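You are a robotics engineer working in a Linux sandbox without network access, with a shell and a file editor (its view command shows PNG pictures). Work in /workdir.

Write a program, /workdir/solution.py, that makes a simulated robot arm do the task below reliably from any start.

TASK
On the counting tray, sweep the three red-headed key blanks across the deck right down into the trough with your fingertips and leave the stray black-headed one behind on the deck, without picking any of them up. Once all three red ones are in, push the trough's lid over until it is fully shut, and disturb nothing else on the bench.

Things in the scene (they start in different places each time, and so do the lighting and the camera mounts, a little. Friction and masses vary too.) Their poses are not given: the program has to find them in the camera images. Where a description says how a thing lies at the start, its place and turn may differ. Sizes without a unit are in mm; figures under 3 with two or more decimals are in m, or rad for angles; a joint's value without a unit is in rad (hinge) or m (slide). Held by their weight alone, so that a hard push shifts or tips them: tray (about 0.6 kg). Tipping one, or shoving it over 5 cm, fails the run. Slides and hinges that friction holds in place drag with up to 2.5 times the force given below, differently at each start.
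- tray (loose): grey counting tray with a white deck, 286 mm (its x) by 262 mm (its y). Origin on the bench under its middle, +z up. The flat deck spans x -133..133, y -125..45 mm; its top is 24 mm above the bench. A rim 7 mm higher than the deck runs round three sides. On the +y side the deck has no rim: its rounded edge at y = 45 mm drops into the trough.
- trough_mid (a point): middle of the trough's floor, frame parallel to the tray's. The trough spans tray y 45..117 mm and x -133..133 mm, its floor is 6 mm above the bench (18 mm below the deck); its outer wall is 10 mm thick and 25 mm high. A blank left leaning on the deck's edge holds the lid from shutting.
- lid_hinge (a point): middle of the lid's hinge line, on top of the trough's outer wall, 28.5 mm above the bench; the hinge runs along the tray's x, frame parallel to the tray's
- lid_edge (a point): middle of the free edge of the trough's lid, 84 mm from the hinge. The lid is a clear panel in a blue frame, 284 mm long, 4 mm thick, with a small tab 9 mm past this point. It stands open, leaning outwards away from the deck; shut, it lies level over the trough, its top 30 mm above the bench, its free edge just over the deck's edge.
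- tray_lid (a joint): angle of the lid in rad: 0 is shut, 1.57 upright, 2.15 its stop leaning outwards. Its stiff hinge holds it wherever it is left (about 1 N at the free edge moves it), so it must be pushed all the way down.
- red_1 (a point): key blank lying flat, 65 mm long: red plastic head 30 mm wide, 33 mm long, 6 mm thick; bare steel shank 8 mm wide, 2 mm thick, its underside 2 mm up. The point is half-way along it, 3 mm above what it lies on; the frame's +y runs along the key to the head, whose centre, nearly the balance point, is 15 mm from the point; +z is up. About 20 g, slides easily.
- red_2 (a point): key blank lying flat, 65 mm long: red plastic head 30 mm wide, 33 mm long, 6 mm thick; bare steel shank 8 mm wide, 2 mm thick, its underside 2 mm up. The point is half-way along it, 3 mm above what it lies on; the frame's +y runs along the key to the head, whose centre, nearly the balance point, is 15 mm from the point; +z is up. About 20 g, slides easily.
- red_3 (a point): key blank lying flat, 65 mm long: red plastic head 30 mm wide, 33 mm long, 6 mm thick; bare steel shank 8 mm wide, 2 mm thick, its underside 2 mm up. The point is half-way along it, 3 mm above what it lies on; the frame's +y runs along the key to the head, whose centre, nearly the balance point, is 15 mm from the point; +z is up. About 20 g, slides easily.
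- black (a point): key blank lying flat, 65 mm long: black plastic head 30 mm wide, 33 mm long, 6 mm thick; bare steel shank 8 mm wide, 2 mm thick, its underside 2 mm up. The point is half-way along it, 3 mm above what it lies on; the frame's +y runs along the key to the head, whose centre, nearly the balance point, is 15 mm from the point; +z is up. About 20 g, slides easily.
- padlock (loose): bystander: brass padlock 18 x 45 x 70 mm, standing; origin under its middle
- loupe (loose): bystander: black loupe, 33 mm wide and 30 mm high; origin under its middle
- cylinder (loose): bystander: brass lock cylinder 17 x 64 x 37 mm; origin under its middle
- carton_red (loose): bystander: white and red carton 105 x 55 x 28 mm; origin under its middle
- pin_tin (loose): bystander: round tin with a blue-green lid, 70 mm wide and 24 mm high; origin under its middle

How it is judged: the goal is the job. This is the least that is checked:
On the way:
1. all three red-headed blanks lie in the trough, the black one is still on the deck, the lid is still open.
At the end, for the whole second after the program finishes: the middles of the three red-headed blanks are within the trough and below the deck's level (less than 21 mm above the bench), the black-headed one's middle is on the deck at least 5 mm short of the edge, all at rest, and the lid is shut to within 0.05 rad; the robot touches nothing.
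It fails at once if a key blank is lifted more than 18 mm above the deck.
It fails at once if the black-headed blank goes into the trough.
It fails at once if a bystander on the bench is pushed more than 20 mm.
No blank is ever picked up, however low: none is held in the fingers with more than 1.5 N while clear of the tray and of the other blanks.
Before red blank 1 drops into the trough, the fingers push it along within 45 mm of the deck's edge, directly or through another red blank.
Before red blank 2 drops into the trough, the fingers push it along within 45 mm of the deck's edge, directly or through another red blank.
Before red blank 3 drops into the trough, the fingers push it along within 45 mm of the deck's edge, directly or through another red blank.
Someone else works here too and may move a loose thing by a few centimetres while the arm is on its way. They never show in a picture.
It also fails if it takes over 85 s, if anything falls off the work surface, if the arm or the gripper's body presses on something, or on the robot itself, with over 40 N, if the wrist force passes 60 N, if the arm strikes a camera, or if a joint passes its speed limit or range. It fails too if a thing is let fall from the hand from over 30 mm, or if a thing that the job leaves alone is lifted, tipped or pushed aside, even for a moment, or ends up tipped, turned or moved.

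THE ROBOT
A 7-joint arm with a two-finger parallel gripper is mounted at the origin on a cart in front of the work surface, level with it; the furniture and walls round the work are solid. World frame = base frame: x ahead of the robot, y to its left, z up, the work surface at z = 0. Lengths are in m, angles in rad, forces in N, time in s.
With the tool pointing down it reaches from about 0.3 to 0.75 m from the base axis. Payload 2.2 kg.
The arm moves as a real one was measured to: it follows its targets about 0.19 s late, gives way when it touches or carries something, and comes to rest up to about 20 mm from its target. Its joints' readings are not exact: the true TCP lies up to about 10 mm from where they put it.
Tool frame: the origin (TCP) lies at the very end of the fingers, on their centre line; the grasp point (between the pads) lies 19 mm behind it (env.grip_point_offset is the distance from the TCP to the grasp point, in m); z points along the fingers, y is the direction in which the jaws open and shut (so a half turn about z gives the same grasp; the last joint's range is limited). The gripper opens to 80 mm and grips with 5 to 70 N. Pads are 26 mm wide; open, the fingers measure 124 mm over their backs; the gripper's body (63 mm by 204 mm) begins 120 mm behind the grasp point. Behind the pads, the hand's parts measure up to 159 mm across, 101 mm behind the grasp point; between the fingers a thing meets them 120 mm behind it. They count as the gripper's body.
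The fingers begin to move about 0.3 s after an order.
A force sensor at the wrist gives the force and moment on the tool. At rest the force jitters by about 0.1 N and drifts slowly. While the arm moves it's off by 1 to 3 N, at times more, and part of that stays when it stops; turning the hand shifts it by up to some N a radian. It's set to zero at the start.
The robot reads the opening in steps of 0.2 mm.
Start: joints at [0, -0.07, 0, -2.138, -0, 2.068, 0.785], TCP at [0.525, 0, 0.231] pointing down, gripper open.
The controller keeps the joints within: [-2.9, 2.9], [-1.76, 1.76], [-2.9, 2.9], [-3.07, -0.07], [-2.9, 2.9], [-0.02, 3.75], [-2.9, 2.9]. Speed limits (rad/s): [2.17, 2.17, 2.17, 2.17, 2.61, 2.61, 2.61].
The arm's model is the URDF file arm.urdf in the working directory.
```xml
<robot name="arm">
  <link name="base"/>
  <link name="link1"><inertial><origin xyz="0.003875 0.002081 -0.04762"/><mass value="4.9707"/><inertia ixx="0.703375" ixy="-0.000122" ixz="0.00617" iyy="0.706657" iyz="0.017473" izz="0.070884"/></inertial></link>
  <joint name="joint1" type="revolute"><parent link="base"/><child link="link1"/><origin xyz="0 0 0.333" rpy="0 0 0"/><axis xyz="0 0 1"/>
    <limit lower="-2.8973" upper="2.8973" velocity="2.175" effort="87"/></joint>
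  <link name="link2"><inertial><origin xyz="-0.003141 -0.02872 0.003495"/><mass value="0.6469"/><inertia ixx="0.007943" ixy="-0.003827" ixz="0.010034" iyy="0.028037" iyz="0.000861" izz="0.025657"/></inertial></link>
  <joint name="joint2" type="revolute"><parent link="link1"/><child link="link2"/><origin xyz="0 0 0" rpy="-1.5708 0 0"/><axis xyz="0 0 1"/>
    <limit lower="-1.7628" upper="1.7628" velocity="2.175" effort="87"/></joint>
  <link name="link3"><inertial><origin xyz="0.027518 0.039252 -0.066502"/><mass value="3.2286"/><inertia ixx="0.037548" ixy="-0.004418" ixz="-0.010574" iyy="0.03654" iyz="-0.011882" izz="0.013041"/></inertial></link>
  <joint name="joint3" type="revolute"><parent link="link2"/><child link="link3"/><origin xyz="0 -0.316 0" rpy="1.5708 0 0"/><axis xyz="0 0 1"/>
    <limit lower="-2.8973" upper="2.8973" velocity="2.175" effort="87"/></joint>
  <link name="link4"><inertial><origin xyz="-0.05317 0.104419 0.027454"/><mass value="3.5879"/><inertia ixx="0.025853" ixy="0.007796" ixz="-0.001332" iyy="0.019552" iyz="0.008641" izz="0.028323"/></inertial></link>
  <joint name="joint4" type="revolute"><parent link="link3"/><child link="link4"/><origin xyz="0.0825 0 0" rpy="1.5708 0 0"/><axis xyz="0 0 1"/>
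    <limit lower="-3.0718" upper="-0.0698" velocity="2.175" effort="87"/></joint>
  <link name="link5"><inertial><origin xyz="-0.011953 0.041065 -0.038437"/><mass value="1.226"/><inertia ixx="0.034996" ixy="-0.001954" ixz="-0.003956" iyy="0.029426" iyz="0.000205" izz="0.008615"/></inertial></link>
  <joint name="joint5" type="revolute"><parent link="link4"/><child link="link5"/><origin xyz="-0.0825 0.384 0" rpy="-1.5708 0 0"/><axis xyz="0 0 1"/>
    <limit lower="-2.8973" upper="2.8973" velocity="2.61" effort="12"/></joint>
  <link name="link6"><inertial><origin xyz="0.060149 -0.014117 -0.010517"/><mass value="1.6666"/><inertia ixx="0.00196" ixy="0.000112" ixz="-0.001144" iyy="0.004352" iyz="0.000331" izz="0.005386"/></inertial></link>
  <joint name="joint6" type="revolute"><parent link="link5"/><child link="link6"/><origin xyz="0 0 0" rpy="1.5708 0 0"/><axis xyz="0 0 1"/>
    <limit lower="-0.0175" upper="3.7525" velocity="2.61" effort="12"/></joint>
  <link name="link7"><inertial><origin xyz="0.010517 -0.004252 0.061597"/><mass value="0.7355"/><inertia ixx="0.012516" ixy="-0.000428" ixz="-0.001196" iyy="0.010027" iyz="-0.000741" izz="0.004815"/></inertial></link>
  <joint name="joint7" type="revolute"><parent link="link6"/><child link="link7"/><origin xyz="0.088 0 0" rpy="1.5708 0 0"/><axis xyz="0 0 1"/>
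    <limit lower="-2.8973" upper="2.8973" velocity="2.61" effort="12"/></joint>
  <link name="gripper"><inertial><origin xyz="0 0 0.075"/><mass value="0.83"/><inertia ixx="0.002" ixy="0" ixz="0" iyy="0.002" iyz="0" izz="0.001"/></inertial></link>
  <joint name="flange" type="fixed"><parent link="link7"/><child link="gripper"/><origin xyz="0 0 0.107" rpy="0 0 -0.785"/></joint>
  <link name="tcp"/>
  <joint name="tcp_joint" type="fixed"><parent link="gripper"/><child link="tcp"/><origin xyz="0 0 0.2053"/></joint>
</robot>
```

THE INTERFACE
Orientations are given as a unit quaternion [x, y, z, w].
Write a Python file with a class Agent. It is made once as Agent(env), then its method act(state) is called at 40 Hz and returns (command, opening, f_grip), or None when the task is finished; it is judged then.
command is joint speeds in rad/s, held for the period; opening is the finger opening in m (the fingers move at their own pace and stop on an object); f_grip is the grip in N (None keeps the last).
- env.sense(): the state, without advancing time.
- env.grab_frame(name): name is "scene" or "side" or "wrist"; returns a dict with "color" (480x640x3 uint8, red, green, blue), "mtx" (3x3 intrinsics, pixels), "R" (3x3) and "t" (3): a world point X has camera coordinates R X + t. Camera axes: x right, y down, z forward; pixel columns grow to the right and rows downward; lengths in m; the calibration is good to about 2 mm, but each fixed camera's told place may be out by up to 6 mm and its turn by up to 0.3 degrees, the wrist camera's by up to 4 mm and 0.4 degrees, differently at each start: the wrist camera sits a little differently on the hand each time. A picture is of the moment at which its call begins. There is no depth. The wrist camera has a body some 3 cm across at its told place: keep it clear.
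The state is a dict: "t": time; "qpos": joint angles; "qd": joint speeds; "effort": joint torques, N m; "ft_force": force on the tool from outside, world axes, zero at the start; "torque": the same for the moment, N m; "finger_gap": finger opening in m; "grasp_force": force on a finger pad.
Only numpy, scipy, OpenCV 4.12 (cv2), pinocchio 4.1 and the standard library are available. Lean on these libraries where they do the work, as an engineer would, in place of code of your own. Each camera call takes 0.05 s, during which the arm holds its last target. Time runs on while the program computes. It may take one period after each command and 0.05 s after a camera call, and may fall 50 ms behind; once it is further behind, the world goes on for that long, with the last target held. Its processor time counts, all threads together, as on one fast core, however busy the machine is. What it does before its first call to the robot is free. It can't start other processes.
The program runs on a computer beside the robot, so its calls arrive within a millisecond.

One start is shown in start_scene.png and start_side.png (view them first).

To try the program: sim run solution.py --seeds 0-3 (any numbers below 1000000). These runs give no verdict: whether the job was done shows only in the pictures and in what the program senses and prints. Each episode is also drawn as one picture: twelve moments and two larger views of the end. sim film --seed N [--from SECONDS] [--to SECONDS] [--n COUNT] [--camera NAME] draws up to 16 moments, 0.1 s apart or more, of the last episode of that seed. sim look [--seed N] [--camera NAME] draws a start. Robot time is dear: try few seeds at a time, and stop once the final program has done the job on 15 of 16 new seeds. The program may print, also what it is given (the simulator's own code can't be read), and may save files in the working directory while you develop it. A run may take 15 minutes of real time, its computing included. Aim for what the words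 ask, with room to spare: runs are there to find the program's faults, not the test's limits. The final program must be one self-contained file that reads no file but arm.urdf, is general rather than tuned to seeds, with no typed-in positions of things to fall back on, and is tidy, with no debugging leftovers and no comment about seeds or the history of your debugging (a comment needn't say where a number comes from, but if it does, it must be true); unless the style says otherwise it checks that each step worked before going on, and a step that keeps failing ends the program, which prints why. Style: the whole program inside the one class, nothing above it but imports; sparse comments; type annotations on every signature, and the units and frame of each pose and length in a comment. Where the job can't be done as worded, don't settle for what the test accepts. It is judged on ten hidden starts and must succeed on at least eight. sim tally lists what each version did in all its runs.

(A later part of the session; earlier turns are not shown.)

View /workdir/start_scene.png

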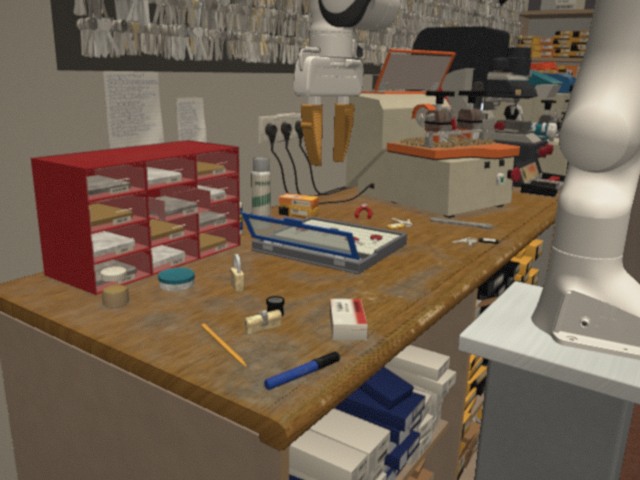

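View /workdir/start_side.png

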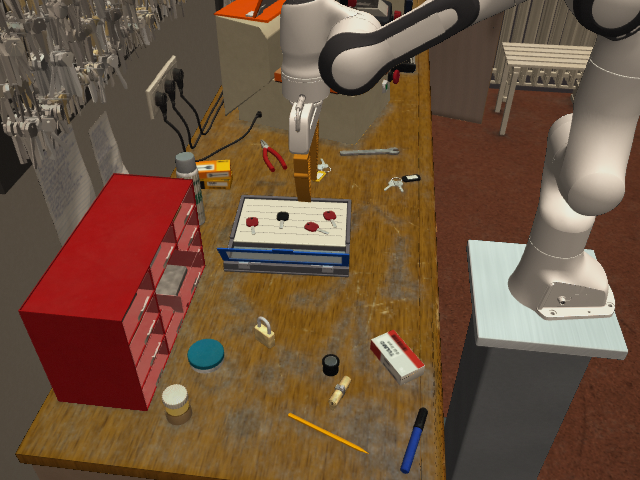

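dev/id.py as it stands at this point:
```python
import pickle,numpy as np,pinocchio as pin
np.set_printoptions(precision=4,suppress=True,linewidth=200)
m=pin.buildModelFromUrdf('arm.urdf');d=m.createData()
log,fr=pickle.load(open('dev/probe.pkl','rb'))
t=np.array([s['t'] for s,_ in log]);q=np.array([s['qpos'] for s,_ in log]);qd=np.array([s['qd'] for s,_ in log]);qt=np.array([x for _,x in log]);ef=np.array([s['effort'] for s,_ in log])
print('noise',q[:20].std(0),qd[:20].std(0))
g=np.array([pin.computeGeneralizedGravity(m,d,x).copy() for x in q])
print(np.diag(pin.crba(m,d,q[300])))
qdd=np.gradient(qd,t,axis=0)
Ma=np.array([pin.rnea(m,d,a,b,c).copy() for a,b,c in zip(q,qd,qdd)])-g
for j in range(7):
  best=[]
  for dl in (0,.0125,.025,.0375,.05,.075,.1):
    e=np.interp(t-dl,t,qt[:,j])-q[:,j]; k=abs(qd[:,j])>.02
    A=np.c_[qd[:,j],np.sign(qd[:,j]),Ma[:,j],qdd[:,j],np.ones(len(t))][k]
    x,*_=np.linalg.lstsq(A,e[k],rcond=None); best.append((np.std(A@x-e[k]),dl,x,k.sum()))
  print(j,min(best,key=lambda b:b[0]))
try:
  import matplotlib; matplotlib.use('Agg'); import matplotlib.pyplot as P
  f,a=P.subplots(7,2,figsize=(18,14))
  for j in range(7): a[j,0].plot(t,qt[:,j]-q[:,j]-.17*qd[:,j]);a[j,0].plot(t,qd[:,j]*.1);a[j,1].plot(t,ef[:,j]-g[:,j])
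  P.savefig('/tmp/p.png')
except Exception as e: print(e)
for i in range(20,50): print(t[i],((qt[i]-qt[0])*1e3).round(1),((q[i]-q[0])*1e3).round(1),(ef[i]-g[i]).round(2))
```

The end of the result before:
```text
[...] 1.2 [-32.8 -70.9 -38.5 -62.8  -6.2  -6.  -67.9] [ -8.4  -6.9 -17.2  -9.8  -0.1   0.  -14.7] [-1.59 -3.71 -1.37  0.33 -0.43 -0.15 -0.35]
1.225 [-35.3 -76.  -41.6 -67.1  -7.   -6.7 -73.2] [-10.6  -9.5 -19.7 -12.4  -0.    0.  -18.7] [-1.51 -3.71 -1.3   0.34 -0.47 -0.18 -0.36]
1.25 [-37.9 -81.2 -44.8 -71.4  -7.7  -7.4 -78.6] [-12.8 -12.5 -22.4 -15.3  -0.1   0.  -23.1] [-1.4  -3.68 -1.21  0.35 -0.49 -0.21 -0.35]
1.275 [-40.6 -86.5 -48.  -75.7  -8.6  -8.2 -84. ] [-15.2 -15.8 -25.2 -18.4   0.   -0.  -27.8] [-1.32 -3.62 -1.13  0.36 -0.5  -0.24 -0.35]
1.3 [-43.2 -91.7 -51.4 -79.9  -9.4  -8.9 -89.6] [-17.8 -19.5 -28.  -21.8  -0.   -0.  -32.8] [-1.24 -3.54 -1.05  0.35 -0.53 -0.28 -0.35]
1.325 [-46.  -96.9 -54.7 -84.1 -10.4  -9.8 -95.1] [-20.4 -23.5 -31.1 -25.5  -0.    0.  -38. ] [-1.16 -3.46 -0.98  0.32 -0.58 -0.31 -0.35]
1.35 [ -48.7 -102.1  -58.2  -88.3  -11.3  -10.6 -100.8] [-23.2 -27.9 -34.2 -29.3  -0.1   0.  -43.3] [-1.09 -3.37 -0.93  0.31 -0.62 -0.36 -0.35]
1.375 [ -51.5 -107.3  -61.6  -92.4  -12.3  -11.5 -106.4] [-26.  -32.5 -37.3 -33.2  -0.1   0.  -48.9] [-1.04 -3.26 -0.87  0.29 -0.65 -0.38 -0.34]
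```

```bash
cd /workdir; cat > dev/id2.py <<'E'
exec(open('dev/id.py').read().split('for j in range(7)')[0])
f=m.getFrameId('tcp')
from scipy.optimize import least_squares
Js=np.array([pin.computeFrameJacobian(m,d,x,f,pin.LOCAL_WORLD_ALIGNED).copy() for x in q])
Rz=[]
for x in q: pin.framesForwardKinematics(m,d,x); Rz.append(d.oMf[f].rotation[:,2].copy())
Rz=np.array(Rz)
y=(ef-g)
for back in (0,.1,.2053):
 J=Js.copy(); J[:,:3]+=np.cross(J[:,3:].transpose(0,2,1),-back*Rz[:,None]).transpose(0,2,1)
 for dl in (0,.025,.05,.075,.1):
  e=np.array([np.interp(t-dl,t,qt[:,j]) for j in range(7)]).T-q
  cols=[]
  for v in (e,-qd):
    for j in range(7): c=np.zeros_like(e);c[:,j]=v[:,j];cols.append(c)
    for s in (slice(0,3),slice(3,6)): cols.append(np.einsum('nij,nik,nk->nj',J[:,s],J[:,s],v))
  for j in range(7): c=np.zeros_like(e);c[:,j]=1;cols.append(c)
  A=np.array([c.ravel() for c in cols]).T; x,*_=np.linalg.lstsq(A,y.ravel(),rcond=None)
  r=(A@x-y.ravel()).reshape(-1,7)
  print(back,dl,r.std(0).round(3),x.round(1))
for j in range(7):
  k=abs(qd[:,j])>.01
  A=np.c_[qd[:,j],np.sign(qd[:,j]),qdd[:,j],np.ones(len(t))][k]; x,*_=np.linalg.lstsq(A,(y-Ma)[k,j],rcond=None);print(j,x,np.std(A@x-(y-Ma)[k,j]))
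E
python3 dev/id2.py
```

```text
noise [0. 0. 0. 0. 0. 0. 0.] [0.0005 0.0004 0.0006 0.0005 0.0006 0.0004 0.0005]
[1.215  1.5994 1.0843 1.0902 0.0277 0.0679 0.0059]
0 0 [0.263 0.178 0.247 0.177 0.105 0.146 0.139] [ 46.6  52.7  64.4  26.5  38.7  31.3  15.5 135.3  -4.9   9.1  11.3  13.3   7.1   6.7   5.4   2.7  13.2  -0.7  -0.   -1.   -0.1   0.7  -0.    0.3   0. ]
0 0.025 [0.253 0.145 0.236 0.168 0.095 0.135 0.133] [ 49.1  54.3  65.6  26.4  38.9  32.   16.3 149.8  -5.2   8.9  10.8  12.5   6.7   6.1   4.8   2.5  12.1  -0.6  -0.   -1.   -0.1   0.7  -0.    0.3   0. ]
0 0.05 [0.25  0.129 0.232 0.167 0.087 0.13  0.129] [ 50.9  55.6  66.6  26.4  39.   32.4  16.8 160.4  -5.3   8.4  10.   11.4   6.2   5.4   4.2   2.2   9.7  -0.5  -0.   -1.   -0.1   0.7  -0.    0.3   0. ]
0 0.075 [0.255 0.134 0.235 0.172 0.082 0.13  0.127] [ 51.9  56.4  67.2  26.3  39.1  32.5  17.  166.6  -5.2   7.5   9.1  10.2   5.6   4.7   3.5   1.9   6.3  -0.4  -0.   -1.   -0.1   0.7  -0.    0.3   0. ]
0 0.1 [0.265 0.158 0.244 0.18  0.08  0.131 0.127] [ 52.2  56.9  67.6  26.3  39.2  32.6  16.9 168.6  -5.    6.4   7.9   8.7   5.1   3.8   2.7   1.4   2.3  -0.3  -0.   -1.   -0.1   0.7  -0.    0.3   0. ]
0.1 0 [0.212 0.17  0.209 0.145 0.085 0.124 0.117] [ 41.2  45.4  58.3  24.8  38.3  30.5  13.5 209.3   0.3   7.8  10.1  11.4   6.6   5.7   5.2   2.3  28.2   0.3  -0.   -1.   -0.1   0.7  -0.    0.3   0. ]
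0.1 0.025 [0.186 0.122 0.18  0.128 0.069 0.112 0.099] [ 43.7  45.9  58.8  24.5  38.1  30.6  14.  241.    1.2   7.8   9.5  10.6   6.1   5.1   4.6   2.1  28.4   0.4  -0.   -1.   -0.1   0.7  -0.    0.3   0. ]
0.1 0.05 [0.168 0.085 0.16  0.122 0.057 0.109 0.085] [ 45.8  46.3  59.   24.1  37.9  30.4  14.2 267.1   2.1   7.5   8.9   9.6   5.7   4.4   3.9   1.9  26.1   0.5  -0.   -0.9  -0.1   0.6  -0.    0.3   0.1]
0.1 0.075 [0.165 0.08  0.155 0.126 0.049 0.113 0.078] [ 47.4  46.6  59.1  23.8  37.8  30.3  14.2 284.8   2.7   6.9   8.1   8.5   5.1   3.7   3.1   1.5  21.6   0.5   0.   -0.9  -0.1   0.6  -0.    0.3   0.1]
0.1 0.1 [0.176 0.111 0.166 0.138 0.047 0.118 0.079] [ 48.3  46.9  59.1  23.6  37.7  30.2  14.1 293.3   3.1   6.    7.2   7.3   4.6   3.    2.4   1.2  15.3   0.5   0.   -0.9  -0.1   0.6  -0.    0.3   0.1]
0.2053 0 [0.153 0.17  0.165 0.131 0.084 0.1   0.1  ] [ 33.2  34.5  53.7  25.7  37.4  28.7  11.2 272.5   6.    5.4   7.9   9.2   6.6   5.1   4.7   1.9  41.5   1.4  -0.   -1.   -0.    0.6  -0.    0.2   0. ]
0.2053 0.025 [0.103 0.117 0.113 0.093 0.058 0.066 0.07 ] [ 34.7  32.8  53.3  25.5  36.7  27.9  11.2 322.2   8.7   5.4   7.2   8.3   6.2   4.5   3.9   1.7  43.2   1.7  -0.   -0.9  -0.    0.6  -0.    0.2   0.1]
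0.2053 0.05 [0.05  0.067 0.057 0.053 0.034 0.038 0.039] [ 36.2  31.2  52.8  25.2  36.   27.   11.1 365.1  11.1   5.1   6.6   7.3   5.8   3.9   3.1   1.5  41.5   1.8  -0.   -0.9   0.    0.6  -0.    0.2   0.1]
0.2053 0.075 [0.024 0.052 0.028 0.027 0.018 0.021 0.02 ] [ 37.7  30.3  52.2  24.9  35.6  26.4  10.8 394.8  12.7   4.7   6.1   6.2   5.2   3.2   2.3   1.2  36.1   1.7   0.   -0.9   0.    0.6  -0.    0.2   0.1]
0.2053 0.1 [0.07  0.09  0.074 0.048 0.021 0.022 0.032] [ 38.8  30.1  51.8  24.5  35.4  26.1  10.6 408.7  13.4   4.1   5.6   5.1   4.6   2.5   1.6   0.9  27.6   1.4   0.   -0.9   0.    0.6  -0.    0.2   0.1]
0 [-1.1454  0.8318 -0.0165 -0.2382] 0.06277475659495747
1 [-0.1005  0.9961  0.0233 -1.5639] 0.09624008082874677
2 [-1.1259  0.8921 -0.156   0.0398] 0.03407902002661197
3 [-1.294   0.7276 -0.0908  0.7374] 0.11601931446716954
4 [-0.2879  0.861   0.0655  0.1065] 0.010560684286988326
5 [0.107  0.7223 0.0454 0.0501] 0.014673113481201578
6 [-0.0625  0.3361  0.0309 -0.0015] 0.009241918127415549
```

```bash
cd /workdir; cat > dev/ctl.py <<'E'
import numpy as np,pinocchio as pin,pickle,sys
np.set_printoptions(precision=2,suppress=True,linewidth=200)
m=pin.buildModelFromUrdf('arm.urdf');d=m.createData();f=m.getFrameId('tcp');fl=m.getFrameId('gripper')
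Kq=np.array([40,30,50,25,35,25,10.]);Dq=np.array([4,6,5,5,3,2,1.]);Kx=np.array([400]*3+[15]*3);Dx=np.array([37]*3+[2]*3)
FR=np.array([.6,.95,.6,.7,.8,.75,.3])
def KD(q):
    J=pin.computeFrameJacobian(m,d,q,fl,pin.LOCAL_WORLD_ALIGNED);return np.diag(Kq)+J.T@(Kx[:,None]*J),np.diag(Dq)+J.T@(Dx[:,None]*J)
def fk(q): pin.framesForwardKinematics(m,d,q);return d.oMf[f].copy()
def ik(T,q):
    q=q.copy()
    for _ in range(3):
        C=fk(q); e=np.r_[T.translation-C.translation,pin.log3(T.rotation@C.rotation.T)]
        q+=np.linalg.pinv(pin.computeFrameJacobian(m,d,q,f,pin.LOCAL_WORLD_ALIGNED))@e
    return q
class Sim:
    def __init__(s,q,fr,b): s.q=q.copy();s.v=np.zeros(7);s.h=[q.copy()]*14;s.fr=fr;s.b=b;s.qt=q.copy();s.ft=np.zeros(7)
    def step(s,u):
        K,D=KD(s.q);M=pin.crba(m,d,s.q);M=np.triu(M)+np.triu(M,1).T+.1*np.eye(7);dt=.005
        W=np.linalg.inv(M+dt*D)
        for i in range(5):
            s.qt=s.qt+u*dt;s.h.append(s.qt);qt=s.h.pop(0)
            v=W@(M@s.v+dt*(K@(qt-s.q)+s.b+s.ft))
            for it in range(4):
              for j in range(7):
                n=np.clip(s.ft[j]-v[j]/W[j,j]/dt,-s.fr[j],s.fr[j]);v=v+W[:,j]*dt*(n-s.ft[j]);s.ft[j]=n
            s.v=v;s.q=s.q+v*dt
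def path():
    P=[(.52,0,.23,0)]
    def mv(p,T):
        a=np.array(P[-1])
        for u in np.arange(1,int(T*40)+1)/int(T*40): P.append(a+(np.array(p)-a)*u**3*(10-15*u+6*u*u))
    mv((.45,-.22,.06,.6),1.6);mv(P[-1],.4);mv((.48,-.22,.034,.6),.8);mv(P[-1],.3);mv((.48,-.22,.024,.6),1);mv((.48,-.22,.0255,.6),.3);n=len(P)
    a=np.array(P[-1]);N=130
    for u in np.arange(1,N+1)/N:
        s=u*u*(3-2*u);w=np.clip(s*3,0,1);P.append(a+[-.025*(2*w-w*w),.12*s,0,-.6*w])
    mv(P[-1],.3)
    return P,n
P,n=path();q=np.array([0,-.07,0,-2.138,0,2.068,.785]);Q=[]
for p in P: q=ik(pin.SE3(pin.rpy.rpyToMatrix(np.pi,0,p[3]),np.array(p[:3])),q);Q.append(q)
def run(kp,ki,kd,ff,eps,seed,show=False):
    r=np.random.default_rng(seed);S=Sim(Q[0],FR*r.uniform(.7,1.3,7),r.normal(size=7)*FR*.3);I=np.zeros(7);E=[];qc=Q[0].copy()
    for k in range(len(Q)):
        g=lambda i:Q[max(k-i,0)]
        v=(g(0)-g(1))*40;a=(g(0)-2*g(1)+g(2))*1600;K,D=KD(g(0));e=g(4)-S.q;ev=(g(3)-g(5))*20-S.v
        I+=ki*e*.025
        M=pin.crba(m,d,g(0));M=np.triu(M)+np.triu(M,1).T
        c=g(0)+np.linalg.solve(K,M@a+D@v+ff*FR*np.tanh(v/eps))+kp*e+kd*ev+I
        u=np.clip((c-qc)*40,-1.8,1.8);qc+=u*.025
        E.append((fk(S.q).translation-fk(g(4)).translation)*1e3);S.step(u)
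    E=np.array(E)
    if show: print(E[::6])
    return np.r_[abs(E[:n]).max(0),abs(E[n:]).max(0),E[n:].std(0)]
if __name__=='__main__':
  for kp,ki,kd,ff,eps in [(0,2,0,1,.01),(1,4,0,1,.01),(1,4,.1,1,.01),(2,6,.15,1,.01),(2,6,.15,0,.01),(2,6,.15,.8,.004),(2,10,.2,.8,.004),(3,10,.25,.8,.004),(1.5,6,.15,.8,.004)]:
    print(kp,ki,kd,ff,eps,np.mean([run(kp,ki,kd,ff,eps,s) for s in range(4)],0))
E
python3 dev/ctl.py
cat > dev/val.py <<'E'
import sys;sys.path.insert(0,'dev')
from ctl import *
from scipy.optimize import least_squares
log,fr=pickle.load(open('dev/probe.pkl','rb'))
t=np.array([s['t'] for s,_ in log]);q=np.array([s['qpos'] for s,_ in log]);qd=np.array([s['qd'] for s,_ in log]);qt=np.array([x for _,x in log])
qdd=np.gradient(qd,t,axis=0)
Ma=np.array([pin.rnea(m,d,a,b,c)-pin.computeGeneralizedGravity(m,d.copy(),a) for a,b,c in zip(q,qd,qdd)])
e=np.array([np.interp(t-.08,t,qt[:,j]) for j in range(7)]).T-q
y=np.array([KD(a)[0]@b-KD(a)[1]@c for a,b,c in zip(q,e,qd)])-Ma
for j in range(7):
  k=abs(qd[:,j])>.01
  A=np.c_[qd[:,j],np.sign(qd[:,j]),qdd[:,j],np.ones(len(t))][k]; x,*_=np.linalg.lstsq(A,y[k,j],rcond=None);print(j,x,np.std(A@x-y[k,j]))
  print('   ',[round(float(np.mean((y[:,j]-x[3])[(abs(qd[:,j])>a)&(abs(qd[:,j])<b)]*np.sign(qd[:,j])[(abs(qd[:,j])>a)&(abs(qd[:,j])<b)])),2) for a,b in ((.003,.01),(.01,.03),(.03,.06),(.06,.12),(.12,.5))])
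F={n:F for n,s,F in fr[:3]}
E
python3 dev/val.py 2>/dev/null
```

```text
0 2 0 1 0.01 [2.8  2.7  2.04 2.09 2.12 0.9  0.72 0.67 0.29]
1 4 0 1 0.01 [2.13 1.74 1.77 1.25 2.41 1.1  0.47 1.07 0.39]
1 4 0.1 1 0.01 [1.55 1.48 0.95 1.22 1.61 0.72 0.34 0.42 0.2 ]
2 6 0.15 1 0.01 [ 36.05  35.71  12.3  104.42  99.43  61.92  46.36  52.99  27.93]
2 6 0.15 0 0.01 [ 53.02  66.    14.31 107.66  97.93  63.15  53.51  57.56  30.22]
2 6 0.15 0.8 0.004 [ 44.29  32.24  17.97 115.2  104.89  82.66  51.53  53.03  34.73]
2 10 0.2 0.8 0.004 [103.61 111.1  106.38 130.   148.82 114.93  68.92  77.89  59.72]
3 10 0.25 0.8 0.004 [149.08 159.4  173.32 154.63 206.74 122.16  69.81  93.22  61.72]
1.5 6 0.15 0.8 0.004 [7.06 4.16 2.49 2.98 2.8  1.36 1.58 1.12 0.49]
0 [-1.58  0.85 -0.13 -0.26] 0.13156080897031389
    [0.8, 0.8, 0.78, 0.74, nan]
1 [-0.81  1.01 -0.09 -0.69] 0.11872585183443725
    [0.98, 0.97, 0.99, 0.98, 0.86]
2 [-1.89  0.89 -0.32  0.03] 0.04198704474149782
    [0.85, 0.85, 0.81, 0.72, 0.64]
3 [-1.69  0.72 -0.11  0.18] 0.11391086301160216
    [0.65, 0.69, 0.66, 0.53, 0.47]
4 [-2.    0.93  0.    0.12] 0.03265701303386954
    [0.92, 0.9, 0.85, nan, nan]
5 [ 0.22  0.72  0.06 -0.14] 0.030610353871909725
    [0.73, 0.73, 0.73, 0.75, 0.77]
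6 [-0.13  0.35  0.01 -0.07] 0.011430537918011983
    [0.33, 0.33, 0.33, 0.33, 0.33]
```

```bash
cd /workdir; cat > dev/t1.py <<'E'
import pickle,numpy as np,cv2
log,fr=pickle.load(open('dev/probe.pkl','rb'))
F={n:F for n,s,F in fr[:3]}
def P(F): return F['mtx']@np.c_[F['R'],F['t']]
for name,a,b in (('can top',(261,157),None),):
    pass
cv2.imwrite('/tmp/a.png',np.hstack([cv2.resize(F[n]['color'][...,::-1],None,fx=1.5,fy=1.5) for n in ('side','scene')]))
out=[]
for i in [2,4,6,8,10,12]+list(range(13,37)):
    im=cv2.imread(f'pics/look_{i}.png')[...,::-1].copy()
    H=P(F['side'])@np.array([[.004,0,.25],[0,.004,-.6],[0,0,.024],[0,0,1]])
    top=cv2.warpPerspective(im,H,(150,300),flags=cv2.INTER_LINEAR|cv2.WARP_INVERSE_MAP)
    w=top.min(2); thr=0.72*np.percentile(cv2.blur(w,(9,9)),98.5)
    mk=cv2.morphologyEx((w>thr).astype(np.uint8),cv2.MORPH_OPEN,np.ones((3,3)))
    out.append(np.hstack([top[...,::-1],np.dstack([mk*255]*3)]))
cv2.imwrite('/tmp/b.png',np.vstack([np.hstack(out[i:i+6]) for i in range(0,30,6)]))
E
python3 dev/t1.py; cd dev; sed -i 's/^FR=.*/FR=np.array([.8,.97,.82,.68,.88,.72,.33])/' ctl.py; cd ..; python3 -c "
import sys;sys.path.insert(0,'dev')
from ctl import *
for a in [(.6,3,.06,.9,.005),(1,4,.1,.9,.005),(1,4,.1,.9,.002),(.8,5,.08,.9,.005),(.8,4,.12,.9,.005),(1,6,.1,.9,.005),(.8,4,.08,.7,.005)]: print(a,np.mean([run(*a,s) for s in range(6)],0))
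"
```

View /tmp/b.png

View /tmp/a.png

```text
(0.6, 3, 0.06, 0.9, 0.005) [1.71 1.72 1.1  0.84 1.42 0.7  0.3  0.41 0.19]
(1, 4, 0.1, 0.9, 0.005) [1.57 1.46 0.95 0.87 1.35 0.72 0.27 0.37 0.19]
(1, 4, 0.1, 0.9, 0.002) [1.59 1.44 0.95 0.71 1.45 0.64 0.21 0.38 0.16]
(0.8, 5, 0.08, 0.9, 0.005) [1.78 1.7  1.13 0.83 1.41 0.65 0.26 0.37 0.18]
(0.8, 4, 0.12, 0.9, 0.005) [1.81 1.43 1.01 0.83 1.32 0.74 0.31 0.38 0.19]
(1, 6, 0.1, 0.9, 0.005) [1.74 1.68 1.14 0.91 1.59 0.69 0.26 0.39 0.18]
(0.8, 4, 0.08, 0.7, 0.005) [1.73 1.96 1.07 0.73 1.35 1.09 0.23 0.37 0.3 ]
```

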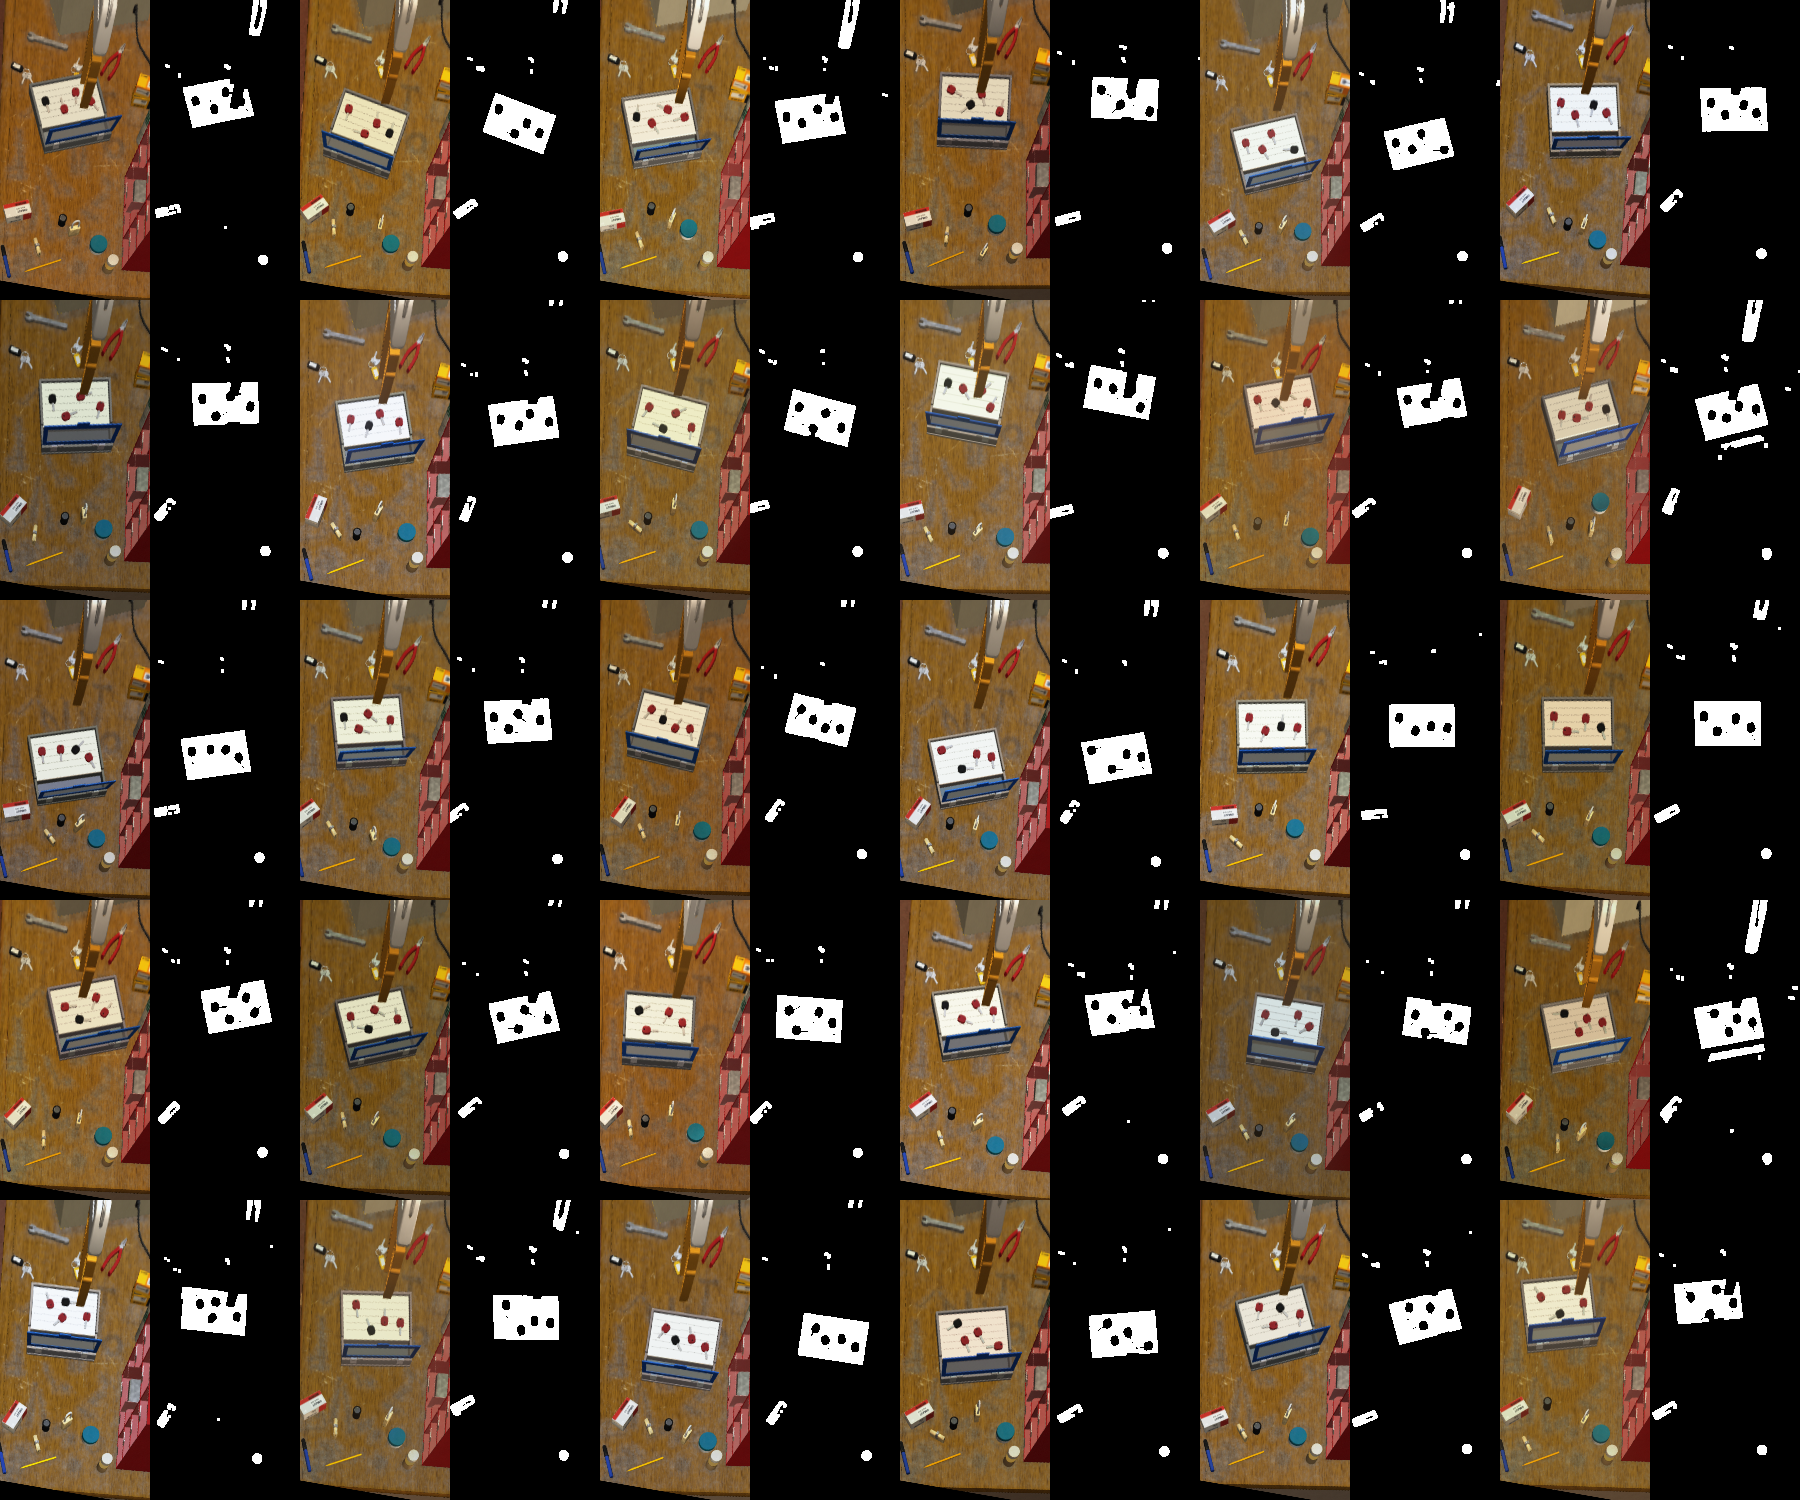

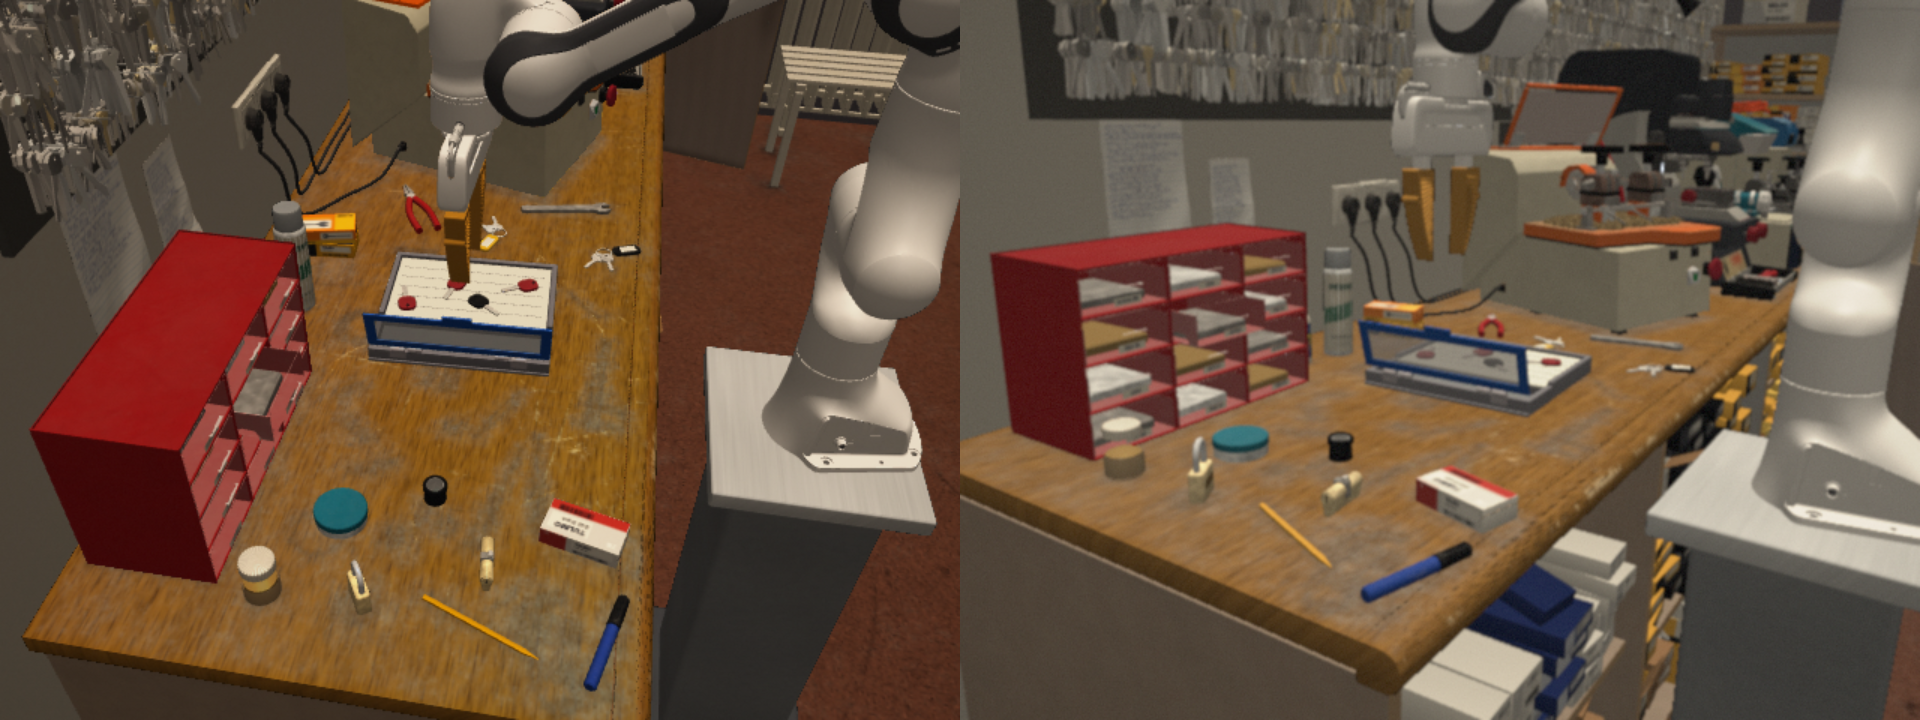

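```bash
cd /workdir; cat > dev/base.py <<'E'
from collections import deque
from typing import Any, Callable, Generator

import cv2
import numpy as np
import pinocchio as pin
from scipy import ndimage, optimize


class Agent:
    DT = 0.025
    DECK_Z = 0.024
    KQ = np.array([40.0, 30, 50, 25, 35, 25, 10])
    DQ = np.array([4.0, 6, 5, 5, 3, 2, 1])
    KX = np.array([400.0, 400, 400, 15, 15, 15])
    DX = np.array([37.0, 37, 37, 2, 2, 2])
    FRICTION = np.array([0.72, 0.87, 0.74, 0.61, 0.79, 0.65, 0.3])

    def __init__(self, env: Any) -> None:
        self.env = env
        self.model = pin.buildModelFromUrdf("arm.urdf")
        self.data = self.model.createData()
        self.tcp_id = self.model.getFrameId("tcp")
        self.flange_id = self.model.getFrameId("gripper")
        self.state = env.sense()
        self.q_sent = np.array(self.state["qpos"], float)
        self.q_plan = deque([self.q_sent.copy()] * 6, maxlen=6)
        self.q_trim = np.zeros(7)
        self.pose = np.append(self.fk(self.q_sent).translation, 0.0)
        self.script = self.run()

    def act(self, state):
        missed = round((state["t"] - self.state["t"]) / self.DT) - 1
        self.q_plan.extendleft([self.q_plan[0]] * max(missed, 0))
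        self.state = state
        try:
            self.pose = next(self.script)
        except StopIteration:
            return None
        except RuntimeError as why:
            print(f"Giving up: {why}")
            return None
        return self.servo(), 0.0, 20.0

    def fk(self, q):
        pin.framesForwardKinematics(self.model, self.data, np.asarray(q, float))
        return self.data.oMf[self.tcp_id].copy()

    def jacobian(self, q, frame):
        return pin.computeFrameJacobian(self.model, self.data, q, frame, pin.LOCAL_WORLD_ALIGNED)

    def servo(self):
        q = self.q_plan[0]
        turn = pin.rpy.rpyToMatrix(np.pi, 0.0, self.pose[3])
        for _ in range(2):
            now = self.fk(q)
            miss = np.r_[self.pose[:3] - now.translation, pin.log3(turn @ now.rotation.T)]
            q = q + np.linalg.pinv(self.jacobian(q, self.tcp_id)) @ miss
        self.q_plan.appendleft(q)
        plan = self.q_plan
        speed = (q - plan[1]) / self.DT
        accel = (q - 2 * plan[1] + plan[2]) / self.DT**2
        jac = self.jacobian(q, self.flange_id)
        stiffness = np.diag(self.KQ) + jac.T * self.KX @ jac
        damping = np.diag(self.DQ) + jac.T * self.DX @ jac
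        torque = pin.crba(self.model, self.data, q) @ accel + damping @ speed + self.FRICTION * np.tanh(speed / 0.003)
        error = plan[4] - self.state["qpos"]
        speed_error = (plan[3] - plan[5]) / (2 * self.DT) - self.state["qd"]
        self.q_trim = np.clip(self.q_trim + 4.0 * self.DT * error, -0.05, 0.05)
        target = q + np.linalg.solve(stiffness, torque) + 0.8 * error + 0.08 * speed_error + self.q_trim
        command = np.clip((target - self.q_sent) / self.DT, -1.8, 1.8)
        self.q_sent = self.q_sent + command * self.DT
        return command

    def hold(self, seconds):
        for _ in range(round(seconds / self.DT)):
            yield self.pose

    def move(self, goal, speed=0.22):
        start = self.pose
        span = np.asarray(goal) - start
        seconds = 0.35 + max(np.linalg.norm(span[:3]) / speed, abs(span[3]) / 1.0)
        for u in np.linspace(0, 1, round(seconds / self.DT) + 1)[1:]:
            yield start + span * u**3 * (10 - 15 * u + 6 * u * u)

    @staticmethod
    def rot(angle):
        return np.array([[np.cos(angle), -np.sin(angle)], [np.sin(angle), np.cos(angle)]])

    def to_world(self, tray, x, y, z, yaw=0.0):
        return np.r_[tray[:2] + self.rot(tray[3]) @ [x, y], tray[2] + z, tray[3] + yaw]

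    def top_view(self, frame, tray, corner, size, z, step):
        origin = self.to_world(tray, *corner, z)[:3]
        axes = np.vstack([self.rot(tray[3]) * step, [0, 0]])
        to_image = frame["mtx"] @ np.c_[frame["R"] @ axes, frame["R"] @ origin + frame["t"]]
        return cv2.warpPerspective(frame["color"], to_image, size, flags=cv2.INTER_LINEAR | cv2.WARP_INVERSE_MAP)

    def find_tray(self, frame):
        corner, step = np.array([0.2, -0.6]), 0.003
        top = self.top_view(frame, np.zeros(4), corner, (220, 400), self.DECK_Z, step)
        white = top.min(axis=2)
        mask = (white > 0.72 * np.percentile(cv2.blur(white, (11, 11)), 98.5)).astype(np.uint8)
        mask = cv2.morphologyEx(mask, cv2.MORPH_OPEN, np.ones((3, 3)))
        outline = max(cv2.findContours(mask, cv2.RETR_EXTERNAL, cv2.CHAIN_APPROX_SIMPLE)[0], key=cv2.contourArea)
        centre, (w, h), degrees = cv2.minAreaRect(outline)
        yaw = np.radians(degrees + (90 if h > w else 0))
        yaw = (yaw+np.pi/2)%np.pi-np.pi/2
        return np.r_[corner + step * np.array(centre) + self.rot(yaw) @ [0, 0.04], 0, yaw]
E
cat dev/base.py > dev/collect.py; cat >> dev/collect.py <<'E'

    def run(self):
        import pickle,glob
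        s=self.env.grab_frame('side'); tray=self.find_tray(s); print(tray)
        yield from self.move(self.to_world(tray,-0.05,0.015,0.29)); yield from self.hold(.3)
        print((self.fk(self.state['qpos']).translation-self.pose[:3])*1e3)
        st=self.env.sense();w=self.env.grab_frame('wrist')
        pickle.dump((s,tray,w,st),open('dev/ov_%d.pkl'%int(abs(tray[0])*1e6),'wb'))
E
sim run dev/collect.py --seeds 0,1,5,8,10,11,12,15,22,23 | grep -v drawn; python3 -c "
import pickle,glob,cv2,numpy as np
im=[pickle.load(open(f,'rb'))[2]['color'][:,120:600,::-1] for f in sorted(glob.glob('dev/ov_*'))]
im+=[im[0]*0]*2
cv2.imwrite('/tmp/w.png',np.vstack([np.hstack(im[i:i+4]) for i in (0,4,8)]))"
```

View /tmp/w.png

```text
seed 0: ran (2.9 s)
  peaks (forces smoothed over 0.04 s; joint_speed as a share of its limit): {'wrist_N': 1.4, 'joint_speed': 0.12}
  printed:
    [ 0.51379227 -0.19534233  0.         -0.28438472]
    [-0.20039114  0.73272566 -0.4002178 ]
seed 1: ran (2.7 s)
  peaks (forces smoothed over 0.04 s; joint_speed as a share of its limit): {'wrist_N': 1.57, 'joint_speed': 0.33}
  printed:
    [ 0.49233721 -0.09811401  0.          0.27094681]
    [-0.55034902  0.60354037 -0.88019971]
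seed 5: ran (2.58 s)
  peaks (forces smoothed over 0.04 s; joint_speed as a share of its limit): {'wrist_N': 1.68, 'joint_speed': 0.14}
  printed:
    [ 0.5669867  -0.12095989  0.         -0.12891085]
    [-0.45087387  0.41877281 -0.04110445]
seed 8: ran (2.6 s)
  peaks (forces smoothed over 0.04 s; joint_speed as a share of its limit): {'wrist_N': 1.67, 'joint_speed': 0.29}
  printed:
    [ 0.52740111 -0.10131403  0.          0.17162807]
    [-0.84510722  0.63488646 -0.71365503]
seed 10: ran (2.78 s)
  peaks (forces smoothed over 0.04 s; joint_speed as a share of its limit): {'wrist_N': 1.51, 'joint_speed': 0.15}
  printed:
    [ 0.56791285 -0.17207328  0.         -0.21109333]
    [-0.16263139  0.33867105 -0.09972382]
seed 11: ran (2.63 s)
  peaks (forces smoothed over 0.04 s; joint_speed as a share of its limit): {'wrist_N': 1.78, 'joint_speed': 0.23}
  printed:
    [ 0.59037564 -0.13893528  0.         -0.27829967]
    [ 0.14390076 -0.23318118 -0.29808223]
seed 12: ran (2.45 s)
  peaks (forces smoothed over 0.04 s; joint_speed as a share of its limit): {'wrist_N': 1.69, 'joint_speed': 0.28}
  printed:
    [ 0.53537769  0.0270641   0.         -0.18998831]
    [-1.05421679 -0.34466859 -0.42236175]
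seed 15: ran (2.48 s)
  peaks (forces smoothed over 0.04 s; joint_speed as a share of its limit): {'wrist_N': 1.73, 'joint_speed': 0.38}
  printed:
    [ 0.53640395  0.03591378  0.         -0.27829967]
    [-1.00701791 -0.45311932 -0.3310262 ]
seed 22: ran (2.6 s)
  peaks (forces smoothed over 0.04 s; joint_speed as a share of its limit): {'wrist_N': 1.64, 'joint_speed': 0.24}
  printed:
    [ 0.56557529 -0.11682817  0.          0.09065989]
    [-0.65612325  0.45142867  0.08074943]
seed 23: ran (2.58 s)
  peaks (forces smoothed over 0.04 s; joint_speed as a share of its limit): {'wrist_N': 1.6, 'joint_speed': 0.14}
  printed:
    [ 0.54890807 -0.11750445  0.         -0.22347663]
    [-0.61065246  0.43814867 -0.5850853 ]
10 run
```

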